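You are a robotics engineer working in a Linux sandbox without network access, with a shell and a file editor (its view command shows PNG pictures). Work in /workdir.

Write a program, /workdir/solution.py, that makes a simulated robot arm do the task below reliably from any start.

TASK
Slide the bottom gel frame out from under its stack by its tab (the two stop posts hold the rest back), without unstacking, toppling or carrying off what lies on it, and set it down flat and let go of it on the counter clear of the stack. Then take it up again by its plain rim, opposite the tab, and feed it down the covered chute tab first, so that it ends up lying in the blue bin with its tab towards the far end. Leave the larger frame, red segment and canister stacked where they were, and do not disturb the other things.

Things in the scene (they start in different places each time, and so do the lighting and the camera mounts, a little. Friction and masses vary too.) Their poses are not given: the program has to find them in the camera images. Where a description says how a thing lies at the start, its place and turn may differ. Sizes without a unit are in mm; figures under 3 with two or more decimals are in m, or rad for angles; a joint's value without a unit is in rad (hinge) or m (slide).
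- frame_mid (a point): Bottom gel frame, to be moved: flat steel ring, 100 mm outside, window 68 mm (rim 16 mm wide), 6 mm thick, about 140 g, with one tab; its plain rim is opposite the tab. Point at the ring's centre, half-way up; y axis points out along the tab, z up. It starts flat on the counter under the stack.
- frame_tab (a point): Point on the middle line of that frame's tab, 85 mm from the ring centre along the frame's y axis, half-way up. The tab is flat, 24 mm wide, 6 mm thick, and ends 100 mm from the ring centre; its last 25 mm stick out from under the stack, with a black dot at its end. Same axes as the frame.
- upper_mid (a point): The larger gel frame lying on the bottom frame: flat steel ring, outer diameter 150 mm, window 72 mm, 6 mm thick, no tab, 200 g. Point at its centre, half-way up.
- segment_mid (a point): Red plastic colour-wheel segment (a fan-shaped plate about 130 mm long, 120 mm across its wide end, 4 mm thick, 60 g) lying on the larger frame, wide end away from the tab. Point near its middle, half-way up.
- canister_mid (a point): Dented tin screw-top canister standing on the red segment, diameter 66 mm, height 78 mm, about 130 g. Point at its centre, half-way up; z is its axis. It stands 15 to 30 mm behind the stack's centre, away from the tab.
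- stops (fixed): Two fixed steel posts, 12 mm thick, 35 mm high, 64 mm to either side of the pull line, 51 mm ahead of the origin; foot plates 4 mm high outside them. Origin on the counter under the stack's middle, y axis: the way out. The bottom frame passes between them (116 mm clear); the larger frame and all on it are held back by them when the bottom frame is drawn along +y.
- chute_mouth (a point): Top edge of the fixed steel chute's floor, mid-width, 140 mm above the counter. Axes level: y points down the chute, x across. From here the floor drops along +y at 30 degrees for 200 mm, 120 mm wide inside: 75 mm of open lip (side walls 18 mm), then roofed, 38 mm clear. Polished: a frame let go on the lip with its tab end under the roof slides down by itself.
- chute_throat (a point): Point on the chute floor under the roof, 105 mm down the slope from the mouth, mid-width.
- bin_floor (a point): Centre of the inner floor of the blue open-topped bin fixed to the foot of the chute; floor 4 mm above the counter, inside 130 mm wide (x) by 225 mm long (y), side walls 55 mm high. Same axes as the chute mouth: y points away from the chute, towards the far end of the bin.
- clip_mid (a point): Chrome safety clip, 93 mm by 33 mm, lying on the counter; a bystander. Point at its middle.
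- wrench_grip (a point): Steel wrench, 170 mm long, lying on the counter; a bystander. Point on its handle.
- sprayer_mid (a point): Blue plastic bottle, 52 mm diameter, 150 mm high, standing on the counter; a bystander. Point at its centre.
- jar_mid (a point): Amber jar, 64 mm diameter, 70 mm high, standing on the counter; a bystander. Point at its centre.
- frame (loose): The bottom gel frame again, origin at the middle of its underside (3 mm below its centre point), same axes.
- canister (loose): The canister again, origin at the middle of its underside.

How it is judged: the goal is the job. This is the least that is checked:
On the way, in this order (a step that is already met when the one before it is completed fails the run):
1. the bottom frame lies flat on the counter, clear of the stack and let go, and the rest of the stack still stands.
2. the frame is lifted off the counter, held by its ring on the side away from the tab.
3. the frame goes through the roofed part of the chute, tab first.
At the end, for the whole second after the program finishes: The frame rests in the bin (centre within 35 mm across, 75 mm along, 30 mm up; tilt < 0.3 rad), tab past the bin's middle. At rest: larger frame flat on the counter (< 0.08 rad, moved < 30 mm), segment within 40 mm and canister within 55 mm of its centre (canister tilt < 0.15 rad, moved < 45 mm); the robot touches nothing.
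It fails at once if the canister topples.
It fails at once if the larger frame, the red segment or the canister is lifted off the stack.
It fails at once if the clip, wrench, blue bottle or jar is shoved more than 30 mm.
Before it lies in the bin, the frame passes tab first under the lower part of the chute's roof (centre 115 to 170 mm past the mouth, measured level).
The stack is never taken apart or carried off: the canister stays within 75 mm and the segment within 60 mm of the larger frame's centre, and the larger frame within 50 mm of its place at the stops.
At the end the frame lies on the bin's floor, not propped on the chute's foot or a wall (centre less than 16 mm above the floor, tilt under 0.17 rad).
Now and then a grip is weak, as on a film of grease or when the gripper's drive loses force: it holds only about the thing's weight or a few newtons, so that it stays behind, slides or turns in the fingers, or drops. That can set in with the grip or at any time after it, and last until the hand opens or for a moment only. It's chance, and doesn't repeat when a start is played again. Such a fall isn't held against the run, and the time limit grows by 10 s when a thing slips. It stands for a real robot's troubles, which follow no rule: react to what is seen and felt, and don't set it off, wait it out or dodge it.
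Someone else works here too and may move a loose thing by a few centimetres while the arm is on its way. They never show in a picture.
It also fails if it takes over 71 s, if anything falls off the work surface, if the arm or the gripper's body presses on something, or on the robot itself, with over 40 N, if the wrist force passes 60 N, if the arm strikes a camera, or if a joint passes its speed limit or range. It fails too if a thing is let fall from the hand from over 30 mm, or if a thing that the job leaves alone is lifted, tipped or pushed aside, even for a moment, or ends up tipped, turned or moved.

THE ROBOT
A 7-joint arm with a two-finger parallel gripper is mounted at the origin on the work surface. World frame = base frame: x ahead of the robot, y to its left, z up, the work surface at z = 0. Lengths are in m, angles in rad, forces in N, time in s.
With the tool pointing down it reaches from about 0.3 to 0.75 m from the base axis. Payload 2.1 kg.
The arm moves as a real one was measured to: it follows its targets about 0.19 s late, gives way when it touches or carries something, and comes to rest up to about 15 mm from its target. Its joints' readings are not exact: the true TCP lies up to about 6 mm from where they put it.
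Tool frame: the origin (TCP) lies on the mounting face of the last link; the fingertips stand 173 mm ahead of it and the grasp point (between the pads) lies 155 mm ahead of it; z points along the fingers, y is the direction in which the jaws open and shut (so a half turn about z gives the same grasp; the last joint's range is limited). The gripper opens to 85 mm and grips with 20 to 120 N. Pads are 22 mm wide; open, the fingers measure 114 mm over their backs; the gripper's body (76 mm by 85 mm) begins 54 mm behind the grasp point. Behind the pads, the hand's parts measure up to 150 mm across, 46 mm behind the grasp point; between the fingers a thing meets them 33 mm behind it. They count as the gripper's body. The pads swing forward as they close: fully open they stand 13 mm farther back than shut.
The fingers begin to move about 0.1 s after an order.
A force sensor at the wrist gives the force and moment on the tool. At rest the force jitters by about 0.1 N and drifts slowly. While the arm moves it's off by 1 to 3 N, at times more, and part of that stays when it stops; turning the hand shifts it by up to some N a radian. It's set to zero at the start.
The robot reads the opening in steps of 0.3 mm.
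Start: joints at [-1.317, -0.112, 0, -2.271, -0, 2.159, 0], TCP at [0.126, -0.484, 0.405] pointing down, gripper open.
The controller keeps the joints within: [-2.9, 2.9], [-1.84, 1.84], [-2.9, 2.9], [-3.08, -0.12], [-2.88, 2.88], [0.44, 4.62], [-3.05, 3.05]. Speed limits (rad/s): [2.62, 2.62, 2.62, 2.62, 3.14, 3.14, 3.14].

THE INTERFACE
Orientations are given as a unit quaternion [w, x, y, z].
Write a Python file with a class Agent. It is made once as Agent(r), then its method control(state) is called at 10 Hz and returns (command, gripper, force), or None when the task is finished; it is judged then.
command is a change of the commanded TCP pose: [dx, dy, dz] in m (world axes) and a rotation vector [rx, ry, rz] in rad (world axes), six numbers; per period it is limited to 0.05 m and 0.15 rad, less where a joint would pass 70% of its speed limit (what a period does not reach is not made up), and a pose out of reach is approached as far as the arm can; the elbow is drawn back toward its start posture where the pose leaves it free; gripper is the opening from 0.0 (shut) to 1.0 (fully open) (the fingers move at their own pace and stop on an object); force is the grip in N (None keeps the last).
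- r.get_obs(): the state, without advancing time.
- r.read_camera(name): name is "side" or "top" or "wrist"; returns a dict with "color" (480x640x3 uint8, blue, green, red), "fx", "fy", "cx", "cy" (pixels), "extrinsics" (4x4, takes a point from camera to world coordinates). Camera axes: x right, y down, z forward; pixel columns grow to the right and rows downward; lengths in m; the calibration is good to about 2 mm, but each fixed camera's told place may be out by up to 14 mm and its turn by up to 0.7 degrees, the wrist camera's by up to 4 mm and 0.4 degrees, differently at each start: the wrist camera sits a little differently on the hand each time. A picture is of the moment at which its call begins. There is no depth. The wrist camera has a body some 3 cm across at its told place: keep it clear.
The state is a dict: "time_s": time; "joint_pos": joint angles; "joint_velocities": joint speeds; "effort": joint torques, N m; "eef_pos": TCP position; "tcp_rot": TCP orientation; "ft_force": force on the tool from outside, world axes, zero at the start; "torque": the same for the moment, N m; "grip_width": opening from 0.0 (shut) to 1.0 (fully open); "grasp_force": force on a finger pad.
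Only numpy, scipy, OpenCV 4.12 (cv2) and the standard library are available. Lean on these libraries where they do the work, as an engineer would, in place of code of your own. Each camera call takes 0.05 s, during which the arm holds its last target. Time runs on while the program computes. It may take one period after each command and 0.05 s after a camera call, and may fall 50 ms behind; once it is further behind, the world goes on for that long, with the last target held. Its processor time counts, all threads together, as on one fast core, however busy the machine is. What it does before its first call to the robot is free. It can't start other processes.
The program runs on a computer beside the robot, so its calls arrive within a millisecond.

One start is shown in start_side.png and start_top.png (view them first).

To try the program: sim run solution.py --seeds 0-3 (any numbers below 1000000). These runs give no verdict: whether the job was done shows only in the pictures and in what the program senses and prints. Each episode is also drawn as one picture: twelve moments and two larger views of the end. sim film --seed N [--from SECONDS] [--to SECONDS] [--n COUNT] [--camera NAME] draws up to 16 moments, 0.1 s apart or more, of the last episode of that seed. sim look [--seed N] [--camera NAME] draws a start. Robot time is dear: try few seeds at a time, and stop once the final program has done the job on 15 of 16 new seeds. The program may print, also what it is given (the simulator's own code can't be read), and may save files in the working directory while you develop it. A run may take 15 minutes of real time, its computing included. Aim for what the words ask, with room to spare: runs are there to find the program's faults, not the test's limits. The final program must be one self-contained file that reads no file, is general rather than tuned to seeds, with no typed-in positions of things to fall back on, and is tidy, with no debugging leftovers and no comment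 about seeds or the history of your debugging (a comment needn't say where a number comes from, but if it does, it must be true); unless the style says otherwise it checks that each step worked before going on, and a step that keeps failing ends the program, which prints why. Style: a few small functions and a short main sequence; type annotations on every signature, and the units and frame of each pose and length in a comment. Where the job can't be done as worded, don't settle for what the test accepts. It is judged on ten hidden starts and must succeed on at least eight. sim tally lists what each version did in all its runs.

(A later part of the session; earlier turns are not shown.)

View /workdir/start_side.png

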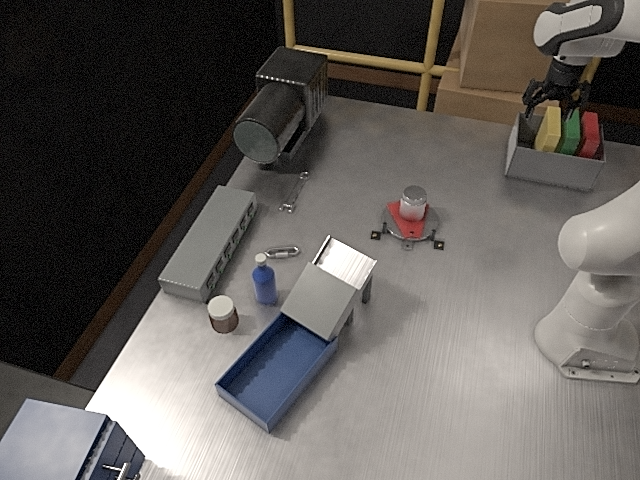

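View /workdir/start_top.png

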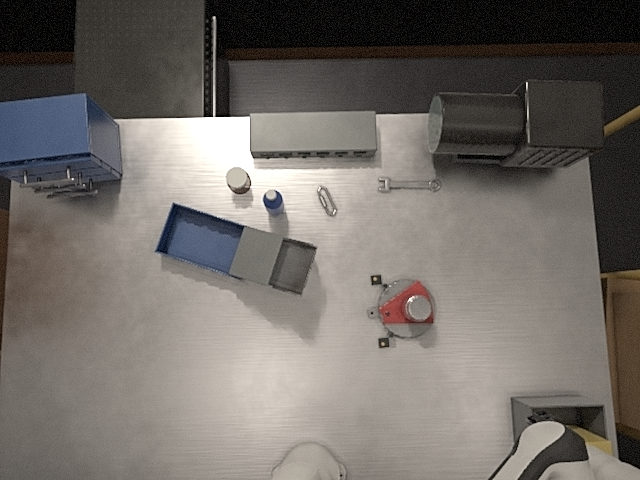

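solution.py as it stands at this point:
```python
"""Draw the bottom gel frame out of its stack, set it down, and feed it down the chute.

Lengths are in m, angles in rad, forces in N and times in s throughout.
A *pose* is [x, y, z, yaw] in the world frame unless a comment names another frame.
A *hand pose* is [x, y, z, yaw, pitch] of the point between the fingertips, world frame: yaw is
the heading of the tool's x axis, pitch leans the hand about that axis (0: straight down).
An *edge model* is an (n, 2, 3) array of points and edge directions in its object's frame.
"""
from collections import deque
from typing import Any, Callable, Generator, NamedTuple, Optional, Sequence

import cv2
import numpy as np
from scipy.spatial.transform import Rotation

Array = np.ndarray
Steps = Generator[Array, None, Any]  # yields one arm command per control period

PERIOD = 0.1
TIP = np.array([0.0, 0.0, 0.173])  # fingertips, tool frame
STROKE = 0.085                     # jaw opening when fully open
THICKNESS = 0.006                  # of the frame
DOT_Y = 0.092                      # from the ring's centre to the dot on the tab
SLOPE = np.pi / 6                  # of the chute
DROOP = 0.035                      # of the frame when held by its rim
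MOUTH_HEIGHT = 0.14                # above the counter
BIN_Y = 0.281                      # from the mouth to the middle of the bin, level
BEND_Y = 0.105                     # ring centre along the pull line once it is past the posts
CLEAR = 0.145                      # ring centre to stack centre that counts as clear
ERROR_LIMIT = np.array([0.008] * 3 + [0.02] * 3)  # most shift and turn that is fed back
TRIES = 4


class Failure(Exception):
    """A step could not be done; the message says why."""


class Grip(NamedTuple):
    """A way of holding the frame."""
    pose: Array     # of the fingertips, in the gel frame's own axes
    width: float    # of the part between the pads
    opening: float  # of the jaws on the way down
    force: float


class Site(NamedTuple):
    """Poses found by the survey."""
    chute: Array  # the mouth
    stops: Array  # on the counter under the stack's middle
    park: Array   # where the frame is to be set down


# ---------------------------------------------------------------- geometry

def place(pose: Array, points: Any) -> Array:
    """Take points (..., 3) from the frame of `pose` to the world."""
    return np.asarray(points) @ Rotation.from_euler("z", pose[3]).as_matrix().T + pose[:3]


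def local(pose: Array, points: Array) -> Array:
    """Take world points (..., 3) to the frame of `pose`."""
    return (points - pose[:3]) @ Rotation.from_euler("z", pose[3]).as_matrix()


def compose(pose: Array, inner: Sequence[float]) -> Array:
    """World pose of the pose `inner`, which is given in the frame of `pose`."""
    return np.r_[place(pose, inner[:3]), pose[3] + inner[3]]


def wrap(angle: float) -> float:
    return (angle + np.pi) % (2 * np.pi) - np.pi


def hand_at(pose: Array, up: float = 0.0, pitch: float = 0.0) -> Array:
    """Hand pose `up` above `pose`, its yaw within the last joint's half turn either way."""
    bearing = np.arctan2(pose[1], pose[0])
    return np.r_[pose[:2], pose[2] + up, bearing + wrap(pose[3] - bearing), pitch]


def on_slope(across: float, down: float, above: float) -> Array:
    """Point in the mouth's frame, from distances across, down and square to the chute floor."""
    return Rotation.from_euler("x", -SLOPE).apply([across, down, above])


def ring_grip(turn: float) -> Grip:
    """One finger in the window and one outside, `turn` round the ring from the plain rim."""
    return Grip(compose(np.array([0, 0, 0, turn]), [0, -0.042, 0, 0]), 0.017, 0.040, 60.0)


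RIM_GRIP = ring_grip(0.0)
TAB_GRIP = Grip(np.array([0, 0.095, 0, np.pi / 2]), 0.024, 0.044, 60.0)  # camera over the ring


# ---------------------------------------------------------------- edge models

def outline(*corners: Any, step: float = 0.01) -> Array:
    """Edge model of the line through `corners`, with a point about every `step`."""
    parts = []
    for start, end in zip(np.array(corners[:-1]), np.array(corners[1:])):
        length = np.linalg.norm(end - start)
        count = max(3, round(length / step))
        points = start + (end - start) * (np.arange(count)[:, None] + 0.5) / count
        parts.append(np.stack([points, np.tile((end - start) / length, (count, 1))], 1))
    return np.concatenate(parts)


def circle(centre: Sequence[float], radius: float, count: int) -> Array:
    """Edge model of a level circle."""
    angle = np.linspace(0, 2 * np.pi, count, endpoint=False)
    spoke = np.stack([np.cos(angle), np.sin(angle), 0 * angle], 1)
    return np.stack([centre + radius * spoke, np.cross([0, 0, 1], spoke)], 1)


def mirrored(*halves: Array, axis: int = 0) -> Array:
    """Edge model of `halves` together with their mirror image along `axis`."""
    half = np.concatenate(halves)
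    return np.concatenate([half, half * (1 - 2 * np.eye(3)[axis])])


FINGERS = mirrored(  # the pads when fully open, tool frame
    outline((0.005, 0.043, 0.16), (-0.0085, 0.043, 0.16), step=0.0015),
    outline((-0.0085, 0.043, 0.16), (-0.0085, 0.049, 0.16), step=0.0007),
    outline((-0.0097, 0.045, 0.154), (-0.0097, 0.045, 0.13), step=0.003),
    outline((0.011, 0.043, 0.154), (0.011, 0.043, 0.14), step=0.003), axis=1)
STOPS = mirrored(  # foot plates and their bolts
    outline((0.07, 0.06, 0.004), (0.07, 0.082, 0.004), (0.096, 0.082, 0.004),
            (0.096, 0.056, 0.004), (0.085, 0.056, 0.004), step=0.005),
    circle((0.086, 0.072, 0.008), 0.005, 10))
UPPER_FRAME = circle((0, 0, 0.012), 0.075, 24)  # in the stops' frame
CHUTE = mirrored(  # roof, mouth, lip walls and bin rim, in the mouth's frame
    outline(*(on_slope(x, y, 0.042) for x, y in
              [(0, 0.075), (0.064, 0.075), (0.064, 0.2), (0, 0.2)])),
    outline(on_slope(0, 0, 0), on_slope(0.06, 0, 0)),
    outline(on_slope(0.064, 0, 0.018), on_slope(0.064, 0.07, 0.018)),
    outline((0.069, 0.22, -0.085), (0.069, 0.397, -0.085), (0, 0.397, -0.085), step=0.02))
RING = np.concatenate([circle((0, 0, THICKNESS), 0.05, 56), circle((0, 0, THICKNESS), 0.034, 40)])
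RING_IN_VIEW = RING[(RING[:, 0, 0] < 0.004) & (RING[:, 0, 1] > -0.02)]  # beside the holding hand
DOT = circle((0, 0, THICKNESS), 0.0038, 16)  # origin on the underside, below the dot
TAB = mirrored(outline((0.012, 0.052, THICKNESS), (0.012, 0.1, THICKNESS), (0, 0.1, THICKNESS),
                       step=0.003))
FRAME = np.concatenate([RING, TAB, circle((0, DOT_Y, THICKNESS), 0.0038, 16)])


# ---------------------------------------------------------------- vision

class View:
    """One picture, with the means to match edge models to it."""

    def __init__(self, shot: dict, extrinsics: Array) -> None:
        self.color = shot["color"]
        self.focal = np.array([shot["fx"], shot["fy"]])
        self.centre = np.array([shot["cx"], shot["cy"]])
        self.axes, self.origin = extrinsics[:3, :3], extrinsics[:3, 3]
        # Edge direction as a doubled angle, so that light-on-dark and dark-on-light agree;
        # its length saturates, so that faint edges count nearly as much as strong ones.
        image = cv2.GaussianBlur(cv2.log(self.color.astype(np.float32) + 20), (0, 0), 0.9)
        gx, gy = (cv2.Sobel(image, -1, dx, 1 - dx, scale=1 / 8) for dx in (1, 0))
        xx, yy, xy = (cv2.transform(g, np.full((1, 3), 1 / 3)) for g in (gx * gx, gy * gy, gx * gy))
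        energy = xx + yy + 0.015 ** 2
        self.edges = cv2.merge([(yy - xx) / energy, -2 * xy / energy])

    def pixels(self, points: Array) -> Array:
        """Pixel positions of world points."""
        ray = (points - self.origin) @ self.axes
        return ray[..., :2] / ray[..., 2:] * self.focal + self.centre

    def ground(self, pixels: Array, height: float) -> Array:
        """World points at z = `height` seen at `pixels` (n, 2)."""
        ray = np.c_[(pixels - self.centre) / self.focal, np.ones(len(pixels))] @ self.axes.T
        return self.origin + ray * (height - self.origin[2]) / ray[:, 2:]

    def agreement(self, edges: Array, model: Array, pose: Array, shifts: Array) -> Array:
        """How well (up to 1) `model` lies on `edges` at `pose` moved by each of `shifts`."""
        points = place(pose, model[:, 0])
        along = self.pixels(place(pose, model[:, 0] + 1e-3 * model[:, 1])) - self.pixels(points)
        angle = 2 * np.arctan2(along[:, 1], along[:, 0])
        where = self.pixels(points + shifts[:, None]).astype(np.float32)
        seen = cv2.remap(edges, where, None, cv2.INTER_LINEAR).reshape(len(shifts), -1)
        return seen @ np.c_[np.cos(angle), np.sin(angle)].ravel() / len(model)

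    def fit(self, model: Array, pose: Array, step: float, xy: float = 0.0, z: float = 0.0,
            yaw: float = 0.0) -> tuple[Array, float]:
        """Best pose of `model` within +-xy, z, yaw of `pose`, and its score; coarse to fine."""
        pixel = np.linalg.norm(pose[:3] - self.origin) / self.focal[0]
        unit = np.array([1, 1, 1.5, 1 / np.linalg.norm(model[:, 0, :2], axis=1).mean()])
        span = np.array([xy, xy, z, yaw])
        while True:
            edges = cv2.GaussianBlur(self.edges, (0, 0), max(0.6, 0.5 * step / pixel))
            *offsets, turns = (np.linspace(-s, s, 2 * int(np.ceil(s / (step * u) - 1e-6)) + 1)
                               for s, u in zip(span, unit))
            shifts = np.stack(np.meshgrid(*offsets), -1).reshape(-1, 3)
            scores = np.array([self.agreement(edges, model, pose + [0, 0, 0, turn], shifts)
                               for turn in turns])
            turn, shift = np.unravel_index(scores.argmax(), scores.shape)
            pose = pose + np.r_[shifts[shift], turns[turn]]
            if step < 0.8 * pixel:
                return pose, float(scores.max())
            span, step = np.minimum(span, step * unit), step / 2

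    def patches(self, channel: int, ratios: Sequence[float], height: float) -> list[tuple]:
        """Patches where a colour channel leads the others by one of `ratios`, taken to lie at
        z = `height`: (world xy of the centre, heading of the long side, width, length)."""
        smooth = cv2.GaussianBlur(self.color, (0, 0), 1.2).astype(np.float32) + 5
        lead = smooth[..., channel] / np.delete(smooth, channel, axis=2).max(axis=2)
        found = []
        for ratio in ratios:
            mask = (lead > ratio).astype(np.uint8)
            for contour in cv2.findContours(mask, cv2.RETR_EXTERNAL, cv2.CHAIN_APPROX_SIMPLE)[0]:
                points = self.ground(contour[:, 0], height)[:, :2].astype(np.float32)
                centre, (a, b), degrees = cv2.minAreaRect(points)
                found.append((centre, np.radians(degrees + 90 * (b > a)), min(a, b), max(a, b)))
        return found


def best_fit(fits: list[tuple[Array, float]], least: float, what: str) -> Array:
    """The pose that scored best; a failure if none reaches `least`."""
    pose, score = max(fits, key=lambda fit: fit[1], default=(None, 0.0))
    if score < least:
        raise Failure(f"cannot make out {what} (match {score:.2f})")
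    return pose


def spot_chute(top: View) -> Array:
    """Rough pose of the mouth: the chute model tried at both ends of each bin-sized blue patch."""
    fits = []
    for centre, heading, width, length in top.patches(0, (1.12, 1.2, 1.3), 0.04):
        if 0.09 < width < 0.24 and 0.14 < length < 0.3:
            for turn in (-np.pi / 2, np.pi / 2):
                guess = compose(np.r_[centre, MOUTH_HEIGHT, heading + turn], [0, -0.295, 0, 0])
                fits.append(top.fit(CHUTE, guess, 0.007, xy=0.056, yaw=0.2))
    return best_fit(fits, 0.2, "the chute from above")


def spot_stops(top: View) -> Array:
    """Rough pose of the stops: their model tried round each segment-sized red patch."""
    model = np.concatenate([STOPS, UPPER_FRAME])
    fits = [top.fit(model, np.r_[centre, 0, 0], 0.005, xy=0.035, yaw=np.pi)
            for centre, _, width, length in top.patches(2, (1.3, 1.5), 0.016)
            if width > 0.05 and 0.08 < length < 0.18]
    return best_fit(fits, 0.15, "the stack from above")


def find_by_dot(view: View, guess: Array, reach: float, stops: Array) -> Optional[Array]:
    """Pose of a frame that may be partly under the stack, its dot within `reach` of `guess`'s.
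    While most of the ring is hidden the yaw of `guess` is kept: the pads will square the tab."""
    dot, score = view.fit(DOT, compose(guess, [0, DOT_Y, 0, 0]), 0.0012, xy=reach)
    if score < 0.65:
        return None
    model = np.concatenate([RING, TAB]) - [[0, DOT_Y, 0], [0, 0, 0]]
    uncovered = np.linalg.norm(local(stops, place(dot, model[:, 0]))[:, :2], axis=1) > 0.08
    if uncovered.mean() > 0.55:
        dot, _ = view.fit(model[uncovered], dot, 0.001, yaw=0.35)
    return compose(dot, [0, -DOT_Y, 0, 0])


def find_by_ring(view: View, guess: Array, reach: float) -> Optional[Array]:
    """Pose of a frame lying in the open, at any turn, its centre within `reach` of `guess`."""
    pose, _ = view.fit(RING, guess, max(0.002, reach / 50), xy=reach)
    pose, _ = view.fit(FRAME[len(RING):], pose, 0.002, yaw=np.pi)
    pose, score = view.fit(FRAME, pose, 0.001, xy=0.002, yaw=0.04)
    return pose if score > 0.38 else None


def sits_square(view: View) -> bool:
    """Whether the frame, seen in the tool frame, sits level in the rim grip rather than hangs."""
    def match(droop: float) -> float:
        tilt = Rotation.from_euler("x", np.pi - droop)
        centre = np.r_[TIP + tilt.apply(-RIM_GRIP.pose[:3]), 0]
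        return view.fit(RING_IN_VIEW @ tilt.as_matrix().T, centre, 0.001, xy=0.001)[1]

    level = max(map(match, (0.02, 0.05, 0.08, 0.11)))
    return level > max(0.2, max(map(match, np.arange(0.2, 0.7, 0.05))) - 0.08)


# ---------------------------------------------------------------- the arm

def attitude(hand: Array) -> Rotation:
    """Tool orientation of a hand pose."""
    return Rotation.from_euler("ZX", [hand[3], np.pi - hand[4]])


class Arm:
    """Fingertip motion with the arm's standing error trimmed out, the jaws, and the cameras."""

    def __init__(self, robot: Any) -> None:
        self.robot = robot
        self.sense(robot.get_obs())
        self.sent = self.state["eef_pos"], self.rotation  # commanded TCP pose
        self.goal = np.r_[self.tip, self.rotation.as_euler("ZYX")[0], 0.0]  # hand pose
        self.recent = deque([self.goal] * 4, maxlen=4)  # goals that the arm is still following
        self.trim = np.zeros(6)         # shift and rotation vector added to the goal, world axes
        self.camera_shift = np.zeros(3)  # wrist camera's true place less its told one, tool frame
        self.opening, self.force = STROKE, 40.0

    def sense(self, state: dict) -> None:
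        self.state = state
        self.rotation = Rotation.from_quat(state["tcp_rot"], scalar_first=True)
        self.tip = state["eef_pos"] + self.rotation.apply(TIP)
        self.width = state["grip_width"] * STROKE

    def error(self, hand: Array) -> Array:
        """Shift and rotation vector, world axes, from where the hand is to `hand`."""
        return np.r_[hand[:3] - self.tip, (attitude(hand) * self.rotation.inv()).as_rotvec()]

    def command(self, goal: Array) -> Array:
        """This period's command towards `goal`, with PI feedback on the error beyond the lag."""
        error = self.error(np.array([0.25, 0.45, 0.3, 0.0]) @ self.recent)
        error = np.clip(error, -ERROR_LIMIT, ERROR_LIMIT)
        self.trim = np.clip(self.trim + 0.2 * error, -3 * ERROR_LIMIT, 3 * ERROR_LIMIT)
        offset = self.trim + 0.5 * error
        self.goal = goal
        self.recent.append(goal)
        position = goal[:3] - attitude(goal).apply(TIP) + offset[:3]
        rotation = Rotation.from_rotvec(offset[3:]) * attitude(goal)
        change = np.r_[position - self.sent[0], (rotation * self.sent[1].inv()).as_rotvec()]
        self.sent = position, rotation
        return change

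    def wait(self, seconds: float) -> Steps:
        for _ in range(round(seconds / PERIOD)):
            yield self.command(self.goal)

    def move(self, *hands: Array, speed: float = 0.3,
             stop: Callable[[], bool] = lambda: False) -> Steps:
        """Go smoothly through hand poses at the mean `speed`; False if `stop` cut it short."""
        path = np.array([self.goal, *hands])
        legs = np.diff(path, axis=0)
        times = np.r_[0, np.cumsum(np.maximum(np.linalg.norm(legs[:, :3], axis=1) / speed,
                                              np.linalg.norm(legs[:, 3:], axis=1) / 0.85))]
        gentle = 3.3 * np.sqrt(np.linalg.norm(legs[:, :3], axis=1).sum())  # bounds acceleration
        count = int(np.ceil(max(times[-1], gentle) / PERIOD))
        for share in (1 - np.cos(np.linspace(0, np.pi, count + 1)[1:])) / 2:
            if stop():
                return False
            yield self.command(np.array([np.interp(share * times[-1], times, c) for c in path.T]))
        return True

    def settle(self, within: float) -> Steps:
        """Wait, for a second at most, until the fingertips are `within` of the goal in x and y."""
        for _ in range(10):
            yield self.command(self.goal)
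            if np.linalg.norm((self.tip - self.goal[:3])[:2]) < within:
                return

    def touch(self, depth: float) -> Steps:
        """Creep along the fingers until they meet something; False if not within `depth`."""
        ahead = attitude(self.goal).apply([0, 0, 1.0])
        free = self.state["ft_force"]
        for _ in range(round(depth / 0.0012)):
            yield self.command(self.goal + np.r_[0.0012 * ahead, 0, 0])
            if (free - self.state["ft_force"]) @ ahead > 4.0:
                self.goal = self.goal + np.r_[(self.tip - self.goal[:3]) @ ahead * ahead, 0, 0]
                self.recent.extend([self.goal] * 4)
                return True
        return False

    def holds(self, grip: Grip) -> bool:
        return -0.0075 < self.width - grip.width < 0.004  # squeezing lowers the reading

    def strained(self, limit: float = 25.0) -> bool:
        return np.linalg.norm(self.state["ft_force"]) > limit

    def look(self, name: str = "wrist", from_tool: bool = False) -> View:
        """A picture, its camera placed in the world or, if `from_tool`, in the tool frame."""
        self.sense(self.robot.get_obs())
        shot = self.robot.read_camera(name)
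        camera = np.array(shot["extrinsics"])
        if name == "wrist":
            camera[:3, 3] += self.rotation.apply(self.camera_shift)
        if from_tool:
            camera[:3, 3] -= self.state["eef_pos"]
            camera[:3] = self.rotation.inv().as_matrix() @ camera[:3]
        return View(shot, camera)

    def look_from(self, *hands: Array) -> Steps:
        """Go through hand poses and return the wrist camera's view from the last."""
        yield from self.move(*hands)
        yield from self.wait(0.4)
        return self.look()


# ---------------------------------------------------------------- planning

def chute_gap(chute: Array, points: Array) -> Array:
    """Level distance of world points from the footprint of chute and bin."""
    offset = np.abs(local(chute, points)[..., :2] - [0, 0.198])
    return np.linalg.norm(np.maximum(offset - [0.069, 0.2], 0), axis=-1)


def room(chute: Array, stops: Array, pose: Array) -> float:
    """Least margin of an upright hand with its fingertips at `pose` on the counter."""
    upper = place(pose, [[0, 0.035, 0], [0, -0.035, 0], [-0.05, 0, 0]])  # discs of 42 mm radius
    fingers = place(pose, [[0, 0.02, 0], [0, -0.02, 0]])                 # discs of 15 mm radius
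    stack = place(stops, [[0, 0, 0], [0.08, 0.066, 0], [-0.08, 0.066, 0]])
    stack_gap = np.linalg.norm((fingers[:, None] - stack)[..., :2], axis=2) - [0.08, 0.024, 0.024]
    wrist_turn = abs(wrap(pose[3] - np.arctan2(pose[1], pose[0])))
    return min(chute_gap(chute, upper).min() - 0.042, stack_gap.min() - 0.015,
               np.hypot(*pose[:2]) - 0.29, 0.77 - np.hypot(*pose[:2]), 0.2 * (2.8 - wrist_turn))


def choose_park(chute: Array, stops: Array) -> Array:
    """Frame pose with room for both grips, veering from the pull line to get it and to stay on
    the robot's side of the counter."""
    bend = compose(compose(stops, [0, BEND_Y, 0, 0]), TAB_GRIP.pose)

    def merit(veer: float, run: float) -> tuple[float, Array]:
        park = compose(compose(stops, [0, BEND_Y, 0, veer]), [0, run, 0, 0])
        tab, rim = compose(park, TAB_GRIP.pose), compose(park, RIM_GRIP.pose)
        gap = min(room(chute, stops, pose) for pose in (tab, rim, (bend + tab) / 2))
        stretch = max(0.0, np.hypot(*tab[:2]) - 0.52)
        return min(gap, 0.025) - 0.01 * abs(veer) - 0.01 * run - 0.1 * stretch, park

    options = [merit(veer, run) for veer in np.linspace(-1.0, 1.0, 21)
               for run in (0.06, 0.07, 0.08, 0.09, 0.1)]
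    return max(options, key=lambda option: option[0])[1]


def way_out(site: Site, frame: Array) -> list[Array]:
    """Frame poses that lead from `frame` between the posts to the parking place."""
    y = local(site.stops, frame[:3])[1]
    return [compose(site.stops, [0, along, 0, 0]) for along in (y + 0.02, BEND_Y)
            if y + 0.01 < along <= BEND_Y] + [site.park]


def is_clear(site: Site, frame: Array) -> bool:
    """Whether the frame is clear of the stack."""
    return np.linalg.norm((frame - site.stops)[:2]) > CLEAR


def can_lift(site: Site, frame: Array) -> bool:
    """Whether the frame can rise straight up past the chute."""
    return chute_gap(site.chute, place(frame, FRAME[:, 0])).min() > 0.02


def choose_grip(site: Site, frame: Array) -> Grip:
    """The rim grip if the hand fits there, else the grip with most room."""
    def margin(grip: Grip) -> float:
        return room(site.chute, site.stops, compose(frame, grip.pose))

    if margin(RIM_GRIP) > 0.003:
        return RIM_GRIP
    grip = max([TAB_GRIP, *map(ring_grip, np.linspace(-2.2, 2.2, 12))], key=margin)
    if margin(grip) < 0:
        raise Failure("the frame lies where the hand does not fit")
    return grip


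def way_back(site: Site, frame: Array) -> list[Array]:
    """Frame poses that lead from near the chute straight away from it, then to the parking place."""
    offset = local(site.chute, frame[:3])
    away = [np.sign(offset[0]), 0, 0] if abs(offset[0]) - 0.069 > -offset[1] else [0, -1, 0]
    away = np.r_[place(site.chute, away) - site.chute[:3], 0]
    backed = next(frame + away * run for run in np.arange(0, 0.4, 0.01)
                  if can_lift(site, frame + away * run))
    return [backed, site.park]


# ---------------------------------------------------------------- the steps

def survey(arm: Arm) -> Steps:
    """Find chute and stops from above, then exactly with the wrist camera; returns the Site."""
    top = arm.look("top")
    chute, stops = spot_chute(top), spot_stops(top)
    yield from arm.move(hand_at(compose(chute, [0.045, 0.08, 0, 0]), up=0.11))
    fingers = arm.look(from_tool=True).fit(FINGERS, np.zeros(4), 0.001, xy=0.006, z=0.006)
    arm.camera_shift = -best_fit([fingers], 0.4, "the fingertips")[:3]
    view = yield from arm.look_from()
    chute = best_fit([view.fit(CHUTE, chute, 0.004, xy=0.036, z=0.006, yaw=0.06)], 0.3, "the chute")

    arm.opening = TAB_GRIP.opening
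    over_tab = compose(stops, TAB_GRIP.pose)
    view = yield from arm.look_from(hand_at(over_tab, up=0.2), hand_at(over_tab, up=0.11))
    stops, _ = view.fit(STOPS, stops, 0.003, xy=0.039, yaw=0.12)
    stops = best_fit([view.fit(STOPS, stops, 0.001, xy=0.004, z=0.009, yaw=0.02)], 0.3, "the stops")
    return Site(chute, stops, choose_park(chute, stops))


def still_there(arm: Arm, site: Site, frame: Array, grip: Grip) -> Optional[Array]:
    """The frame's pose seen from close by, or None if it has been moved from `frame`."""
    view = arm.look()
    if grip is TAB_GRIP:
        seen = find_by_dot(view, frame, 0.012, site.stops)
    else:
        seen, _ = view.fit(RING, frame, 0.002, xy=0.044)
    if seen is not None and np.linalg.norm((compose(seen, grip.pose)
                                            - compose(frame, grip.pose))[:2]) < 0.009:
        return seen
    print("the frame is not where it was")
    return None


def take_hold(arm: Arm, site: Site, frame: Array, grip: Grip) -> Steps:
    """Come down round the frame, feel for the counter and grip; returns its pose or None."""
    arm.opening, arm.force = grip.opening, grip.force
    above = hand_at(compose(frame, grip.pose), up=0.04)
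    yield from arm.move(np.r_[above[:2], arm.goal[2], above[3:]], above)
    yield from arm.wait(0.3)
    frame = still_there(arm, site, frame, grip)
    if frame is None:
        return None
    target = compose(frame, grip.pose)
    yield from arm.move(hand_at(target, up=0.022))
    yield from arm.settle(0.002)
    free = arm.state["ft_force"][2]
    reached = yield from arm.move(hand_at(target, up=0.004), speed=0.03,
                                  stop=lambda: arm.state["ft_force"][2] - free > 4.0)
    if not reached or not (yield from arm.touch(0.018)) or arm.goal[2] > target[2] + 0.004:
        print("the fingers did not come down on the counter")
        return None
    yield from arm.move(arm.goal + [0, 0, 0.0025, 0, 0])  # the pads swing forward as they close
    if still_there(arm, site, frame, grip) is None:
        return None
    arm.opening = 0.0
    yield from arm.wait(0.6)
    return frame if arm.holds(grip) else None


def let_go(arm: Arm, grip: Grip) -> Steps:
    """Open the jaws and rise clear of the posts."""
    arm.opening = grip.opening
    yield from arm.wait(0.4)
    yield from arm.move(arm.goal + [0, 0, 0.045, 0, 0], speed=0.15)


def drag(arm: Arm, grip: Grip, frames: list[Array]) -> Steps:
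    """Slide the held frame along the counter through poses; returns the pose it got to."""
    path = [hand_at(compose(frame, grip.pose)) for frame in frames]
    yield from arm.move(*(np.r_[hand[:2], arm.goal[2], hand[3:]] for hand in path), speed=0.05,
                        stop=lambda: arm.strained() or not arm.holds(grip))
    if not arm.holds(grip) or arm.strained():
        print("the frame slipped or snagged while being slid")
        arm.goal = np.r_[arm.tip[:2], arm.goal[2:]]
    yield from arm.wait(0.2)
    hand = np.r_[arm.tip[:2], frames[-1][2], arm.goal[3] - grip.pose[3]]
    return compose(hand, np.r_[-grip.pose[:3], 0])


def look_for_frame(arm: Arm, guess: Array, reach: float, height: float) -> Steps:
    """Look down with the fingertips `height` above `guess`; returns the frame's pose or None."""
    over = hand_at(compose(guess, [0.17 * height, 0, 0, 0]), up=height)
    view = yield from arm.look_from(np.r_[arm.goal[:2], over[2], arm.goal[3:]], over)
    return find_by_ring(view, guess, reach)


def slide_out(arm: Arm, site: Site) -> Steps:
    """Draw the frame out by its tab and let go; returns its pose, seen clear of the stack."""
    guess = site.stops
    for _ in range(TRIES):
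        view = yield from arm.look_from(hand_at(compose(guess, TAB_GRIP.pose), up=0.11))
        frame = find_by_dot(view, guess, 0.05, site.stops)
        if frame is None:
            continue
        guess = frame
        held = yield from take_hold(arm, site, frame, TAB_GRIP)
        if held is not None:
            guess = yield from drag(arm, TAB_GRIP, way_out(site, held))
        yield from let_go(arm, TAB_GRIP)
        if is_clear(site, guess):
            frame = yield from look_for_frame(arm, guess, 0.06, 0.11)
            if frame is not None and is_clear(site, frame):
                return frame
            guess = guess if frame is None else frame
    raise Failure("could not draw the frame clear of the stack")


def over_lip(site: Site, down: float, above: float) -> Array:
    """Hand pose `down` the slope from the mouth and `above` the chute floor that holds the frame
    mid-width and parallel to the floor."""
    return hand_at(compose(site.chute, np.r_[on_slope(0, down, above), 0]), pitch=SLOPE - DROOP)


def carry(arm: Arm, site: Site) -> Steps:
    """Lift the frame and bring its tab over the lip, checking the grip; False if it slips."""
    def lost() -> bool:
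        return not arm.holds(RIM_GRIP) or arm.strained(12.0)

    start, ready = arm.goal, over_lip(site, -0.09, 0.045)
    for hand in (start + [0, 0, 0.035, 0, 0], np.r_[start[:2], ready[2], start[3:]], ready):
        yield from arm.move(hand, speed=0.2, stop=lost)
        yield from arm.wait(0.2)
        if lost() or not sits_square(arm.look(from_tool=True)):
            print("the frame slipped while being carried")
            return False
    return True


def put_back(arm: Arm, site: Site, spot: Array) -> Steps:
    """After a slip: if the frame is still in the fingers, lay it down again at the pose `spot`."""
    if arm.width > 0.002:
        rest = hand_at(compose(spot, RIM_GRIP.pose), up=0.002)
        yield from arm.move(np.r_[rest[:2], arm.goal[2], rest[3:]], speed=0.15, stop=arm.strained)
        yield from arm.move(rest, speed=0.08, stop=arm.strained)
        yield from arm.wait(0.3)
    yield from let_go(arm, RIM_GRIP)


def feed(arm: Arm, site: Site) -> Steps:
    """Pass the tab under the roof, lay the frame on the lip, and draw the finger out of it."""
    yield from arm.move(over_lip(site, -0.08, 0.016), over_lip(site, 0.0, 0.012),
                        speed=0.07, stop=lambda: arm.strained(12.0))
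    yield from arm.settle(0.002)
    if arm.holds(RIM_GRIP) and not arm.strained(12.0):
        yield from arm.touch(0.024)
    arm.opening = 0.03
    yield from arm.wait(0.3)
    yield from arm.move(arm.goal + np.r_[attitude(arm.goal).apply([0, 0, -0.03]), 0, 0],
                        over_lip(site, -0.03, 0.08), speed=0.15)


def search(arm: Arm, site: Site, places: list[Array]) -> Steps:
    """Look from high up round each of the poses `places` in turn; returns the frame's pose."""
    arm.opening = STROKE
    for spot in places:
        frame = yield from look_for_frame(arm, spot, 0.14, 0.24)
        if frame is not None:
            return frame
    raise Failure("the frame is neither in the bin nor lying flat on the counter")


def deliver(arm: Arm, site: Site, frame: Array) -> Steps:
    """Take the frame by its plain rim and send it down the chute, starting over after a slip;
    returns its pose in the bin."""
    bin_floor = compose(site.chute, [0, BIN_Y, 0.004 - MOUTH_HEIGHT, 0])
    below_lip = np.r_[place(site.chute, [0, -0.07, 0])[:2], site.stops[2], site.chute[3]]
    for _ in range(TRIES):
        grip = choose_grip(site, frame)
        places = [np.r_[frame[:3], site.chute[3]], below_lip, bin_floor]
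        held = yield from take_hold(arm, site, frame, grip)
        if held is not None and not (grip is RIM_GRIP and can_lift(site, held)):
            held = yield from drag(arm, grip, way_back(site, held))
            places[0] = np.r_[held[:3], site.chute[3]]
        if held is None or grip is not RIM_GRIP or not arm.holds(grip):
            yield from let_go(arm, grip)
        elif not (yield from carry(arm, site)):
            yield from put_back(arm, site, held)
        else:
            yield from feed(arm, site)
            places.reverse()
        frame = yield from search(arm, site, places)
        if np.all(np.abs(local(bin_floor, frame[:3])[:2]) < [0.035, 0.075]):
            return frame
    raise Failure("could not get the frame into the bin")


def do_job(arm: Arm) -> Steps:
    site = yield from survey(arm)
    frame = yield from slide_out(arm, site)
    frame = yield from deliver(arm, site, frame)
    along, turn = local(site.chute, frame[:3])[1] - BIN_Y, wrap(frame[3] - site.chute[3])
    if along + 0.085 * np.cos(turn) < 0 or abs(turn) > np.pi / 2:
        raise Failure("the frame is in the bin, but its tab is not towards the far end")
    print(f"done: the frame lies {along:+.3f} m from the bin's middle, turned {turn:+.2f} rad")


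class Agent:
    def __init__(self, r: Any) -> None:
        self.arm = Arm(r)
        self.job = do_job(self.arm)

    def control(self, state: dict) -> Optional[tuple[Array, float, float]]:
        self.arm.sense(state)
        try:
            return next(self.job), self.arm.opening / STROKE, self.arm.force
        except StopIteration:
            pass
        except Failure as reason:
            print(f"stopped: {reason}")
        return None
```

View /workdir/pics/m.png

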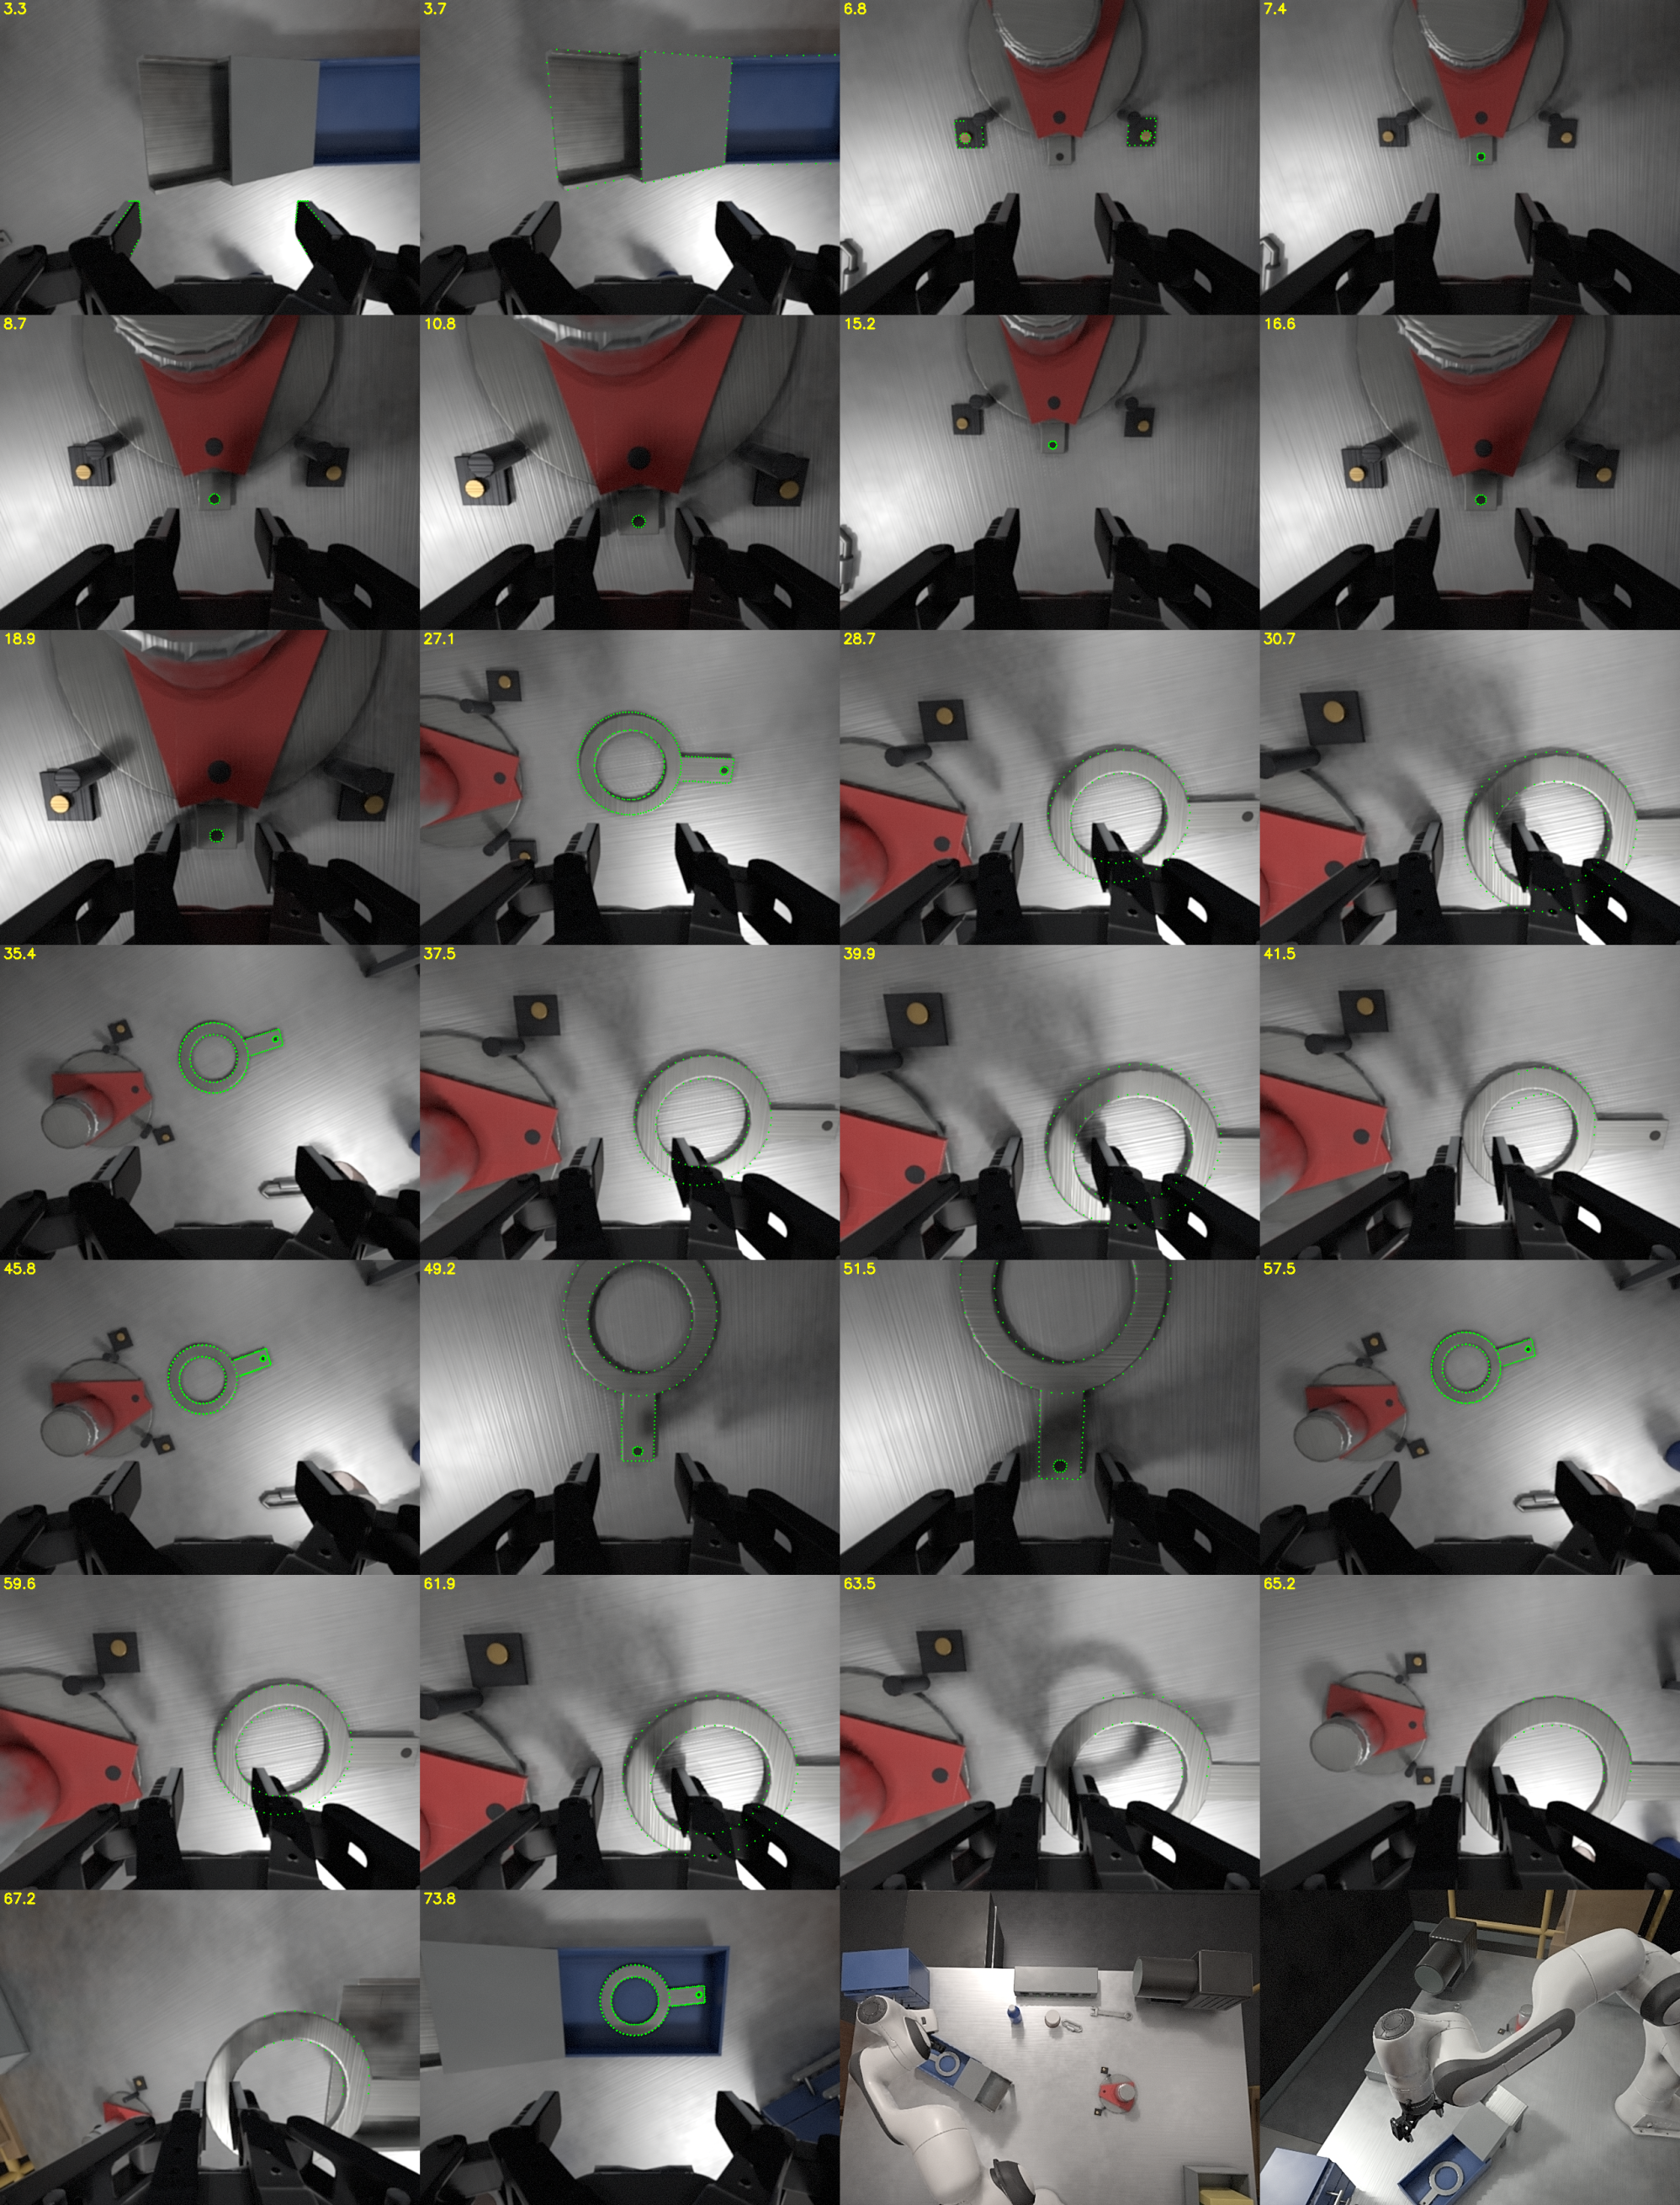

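```bash
cd /workdir; python3 - <<'E'
s=open('solution.py').read()
s=s.replace('''        return -0.0075 < self.width - grip.width < 0.004  # squeezing lowers the reading
''','''        """Whether the pads press firmly on a part as wide as expected (squeezing reads less)."""
        return self.state["grasp_force"] > grip.force / 3 and -0.0075 < self.width - grip.width < 0.003

    def empty(self) -> bool:
        return self.width < 0.003
''')
s=s.replace("CLEAR = 0.145 ","CLEAR = 0.158 ").replace("TRIES = 4","LOOK_HEIGHT = 0.11                 # fingertips above the counter for a close look\nTRIES = 5")
s=s.replace("        stretch = max(","        gap = min(gap, np.linalg.norm((park - stops)[:2]) - CLEAR + 0.01)\n        stretch = max(")
s=s.replace("up=0.2), hand_at(over_tab, up=0.11))","up=0.2), hand_at(over_tab, up=LOOK_HEIGHT))").replace("TAB_GRIP.pose), up=0.11))","TAB_GRIP.pose), up=LOOK_HEIGHT))").replace("guess, 0.06, 0.11)","guess, 0.06, LOOK_HEIGHT)")
a=s.index('def let_go(');b=s.index('def drag(')
s=s[:a]+'''def let_go(arm: Arm, grip: Grip) -> Steps:
    """Open the jaws and rise to looking height; empty jaws stay shut so as to brush nothing."""
    if not arm.empty():
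        arm.opening = grip.opening
        yield from arm.wait(0.4)
    yield from arm.move(np.r_[arm.goal[:2], max(arm.goal[2], LOOK_HEIGHT), arm.goal[3:]])
    arm.opening = grip.opening


'''+s[b:]
s=s.replace('''        print("the frame slipped or snagged while being slid")''','''        print("the grip gave way or the frame snagged while it was being slid")''')
a=s.index('def carry(');b=s.index('def do_job(')
s=s[:a]+'''def carry(arm: Arm, site: Site) -> Steps:
    """Lift the frame and bring its tab over the lip, checking the grip; False if it gives way."""
    def lost() -> bool:
        return not arm.holds(RIM_GRIP) or arm.strained(12.0)

    start, ready = arm.goal, over_lip(site, *READY)
    for hand in (start + [0, 0, 0.035, 0, 0], np.r_[start[:2], ready[2], start[3:]], ready):
        arrived = yield from arm.move(hand, speed=0.2, stop=lost)
        yield from arm.wait(0.2)
        if not arrived or lost() or not sits_square(arm.look(from_tool=True)):
            print("the grip gave way while the frame was being carried")
            return False
    return True


def feed(arm: Arm, site: Site) -> Steps:
    """Pass the tab under the roof, lay the frame on the lip and draw the finger out of its
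    window; False if the way in is blocked."""
    if not (yield from arm.move(over_lip(site, -0.08, 0.016), over_lip(site, 0.0, 0.012),
                                speed=0.07, stop=lambda: arm.strained(12.0))):
        print("the frame caught on the chute")
        yield from arm.move(over_lip(site, *READY))
        return False
    yield from arm.settle(0.002)
    if not arm.empty():
        yield from arm.touch(0.024)
    arm.opening = 0.03
    yield from arm.wait(0.3)
    yield from arm.move(arm.goal + np.r_[attitude(arm.goal).apply([0, 0, -0.03]), 0, 0],
                        over_lip(site, -0.03, 0.08), speed=0.15)
    return True


def put_back(arm: Arm, spot: Array) -> Steps:
    """If the frame is still in the fingers, lay it down again at the pose `spot`; let go."""
    rest = hand_at(compose(spot, RIM_GRIP.pose), up=0.003)
    for hand in (np.r_[rest[:2], arm.goal[2], rest[3:]], rest):
        yield from arm.move(hand, speed=0.12, stop=lambda: arm.empty() or arm.strained(20.0))
    yield from arm.wait(0.3)
    yield from let_go(arm, RIM_GRIP)


def search(arm: Arm, site: Site, last: Array, fed: bool) -> Steps:
    """Find the frame: where it `last` lay, below the lip, or in the bin (first, if it was `fed`)."""
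    if not fed:
        yield from arm.wait(0.2)
        if (frame := find_by_ring(arm.look(), last, 0.06)) is not None:
            return frame
    arm.opening = STROKE
    below_lip = compose(site.chute, [0, -0.07, -MOUTH_HEIGHT, 0])
    spots = [np.r_[last[:3], site.chute[3]], below_lip, compose(site.chute, BIN_FLOOR)]
    for spot in reversed(spots) if fed else spots:
        if (frame := (yield from look_for_frame(arm, spot, 0.14, 0.24))) is not None:
            return frame
    raise Failure("the frame is neither in the bin nor lying flat on the counter")


def deliver(arm: Arm, site: Site, frame: Array) -> Steps:
    """Take the frame by its plain rim and send it down the chute, starting over after a slip;
    returns its pose in the bin. A frame that lies awkwardly is first slid to the parking place."""
    for _ in range(TRIES):
        grip, fed = choose_grip(site, frame), False
        held = yield from take_hold(arm, site, frame, grip)
        if held is not None and not (grip is RIM_GRIP and can_lift(site, held)):
            frame = held = yield from drag(arm, grip, way_back(site, held))
        if held is None or grip is not RIM_GRIP or not arm.holds(grip):
            yield from let_go(arm, grip)
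        else:
            fed = (yield from carry(arm, site)) and (yield from feed(arm, site))
            if not fed:
                yield from put_back(arm, held)
        frame = yield from search(arm, site, frame, fed)
        if np.all(np.abs(local(compose(site.chute, BIN_FLOOR), frame[:3])[:2]) < [0.035, 0.075]):
            return frame
    raise Failure("could not get the frame into the bin")


'''+s[b:]
s=s.replace("BIN_Y = 0.281                      # from the mouth to the middle of the bin, level\n","BIN_FLOOR = (0, 0.281, -0.136, 0)  # pose of the middle of the bin's floor, mouth's frame\nREADY = (-0.09, 0.045)             # fingertips down the slope and above it, before feeding\n").replace("frame[:3])[1] - BIN_Y,","frame[:3])[1] - BIN_FLOOR[1],")
open('solution.py','w').write(s)
E
mk(){ (cat solution.py hooks.py; sed "s/COND/$2/;s/DUR/$3/;s/GAP/$4/" fault.py) > $1.py; }
mk fe "w<.018 and a.goal[4]>.45 and a.tip[2]<.21" 0.4 0.005
mk ff "w<.018 and a.goal[4]>.45 and a.tip[2]<.175" 0.4 0.005
mk fg "w<.018 and a.goal[4]>.3" 0.4 0.005
sim run fe.py --seeds 11-12| grep -v inhand; sim run ff.py --seeds 13-13| grep -v inhand; sim run fg.py --seeds 14-14| grep -v inhand
```

```text
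seed 11: ran (76.38 s, 0.57 s of it while the program computed)
  peaks (forces smoothed over 0.04 s; joint_speed as a share of its limit): {'wrist_N': 12.54, 'joint_speed': 0.56}
  printed:
       11.1 touch True [ 0.401  -0.3238 -0.0005]
    the grip gave way or the frame snagged while it was being slid
       17.7 touch True [ 0.4031 -0.3259 -0.0005]
       29.8 touch True [ 0.4032 -0.278   0.0001]
    the grip gave way while the frame was being carried
       36.3 touch True [ 0.4122 -0.2677 -0.    ]
    FAULT at 42.8833 [0.4373 0.0931 0.205 ]
       54.2 touch True [ 0.4403  0.0613 -0.0002]
       71.3 touch True [0.4569 0.1544 0.1409]
    done: the frame lies -0.003 m from the bin's middle, turned -0.16 rad
      maxF 12.8 at 54.6333
    FINGERS:0.91 CHUTE:0.79 STOPS:0.85 STOPS:0.86 DOT:0.95 DOT:0.96 DOT:0.96 DOT:0.96 DOT:0.96 DOT:0.96 RING:0.64 FRAME:0.69 RING:0.50 RING:0.44 RING:0.62 FRAME:0.64 RING:0.51 RING:0.42 RING:0.24 FRAME:0.21 RING:0.74 FRAME:0.65 RING:0.59 RING:0.42 RING:0.92 FRAME:0.93
    record 4333
seed 12: ran (37.1 s, 0.45 s of it while the program computed)
  peaks (forces smoothed over 0.04 s; joint_speed as a share of its limit): {'wrist_N': 11.72, 'joint_speed': 0.58}
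  printed:
       11.5 touch True [ 0.5308 -0.1549 -0.0004]
       23.8 touch True [ 0.516  -0.108   0.0003]
    FAULT at 30.125 [0.4654 0.1602 0.2035]
    done: the frame lies -0.030 m from the bin's middle, turned -0.10 rad
      maxF 8.2 at 24.025
    FINGERS:0.95 CHUTE:0.83 STOPS:0.88 STOPS:0.88 DOT:0.96 DOT:0.96 DOT:0.96 RING:0.69 FRAME:0.71 RING:0.53 RING:0.41 RING:0.93 FRAME:0.93
    record 4649
seed 11 drawn, picture: /workdir/pics/film_35_11.png
seed 12 drawn, picture: /workdir/pics/film_35_12.png
2 run
seed 13: stopped at 0.20 s: the program stopped with an error, or used up its computing time (0.2 s)
  peaks (forces smoothed over 0.04 s; joint_speed as a share of its limit): {'wrist_N': 0.05, 'joint_speed': 0.0}
  printed:
    Traceback (most recent call last):
      File "/workdir/ff.py", line 722, in _c2
        r=_oc2(s,st)
      File "/workdir/ff.py", line 707, in _c
        k=round(float(_L['fits'][0][3][0][0])*1e4); print(' '.join(_L['sc']));print('record',k)
                      ~~~~~~~~~~^^^
    IndexError: list index out of range
    stopped: cannot make out the chute from above (match 0.00)
      maxF 0.0 at 0.0
1 run
seed 14: ran (45.7 s, 0.35 s of it while the program computed)
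  peaks (forces smoothed over 0.04 s; joint_speed as a share of its limit): {'wrist_N': 10.48, 'joint_speed': 0.63}
  printed:
       11.6 touch True [ 0.5506 -0.2138 -0.0004]
       24.4 touch True [ 0.5074 -0.1763  0.0001]
    FAULT at 28.875 [ 0.481  -0.1222  0.2252]
    the grip gave way while the frame was being carried
    the frame is not where it was
    the frame is not where it was
    the frame is not where it was
    the frame is not where it was
    stopped: could not get the frame into the bin
      maxF 11.0 at 24.425
    FINGERS:0.94 CHUTE:0.72 STOPS:0.88 STOPS:0.89 DOT:0.94 DOT:0.96 DOT:0.95 RING:0.64 FRAME:0.62 RING:0.47 RING:0.38 RING:0.09 FRAME:0.22 RING:0.63 FRAME:0.59 DOT:0.33 RING:0.58 FRAME:0.54 DOT:0.30 RING:0.60 FRAME:0.56 DOT:0.39 RING:0.62 FRAME:0.56 DOT:0.42 RING:0.63 FRAME:0.56
    record 4465
seed 14 drawn, picture: /workdir/pics/film_37_14.png
1 run
```

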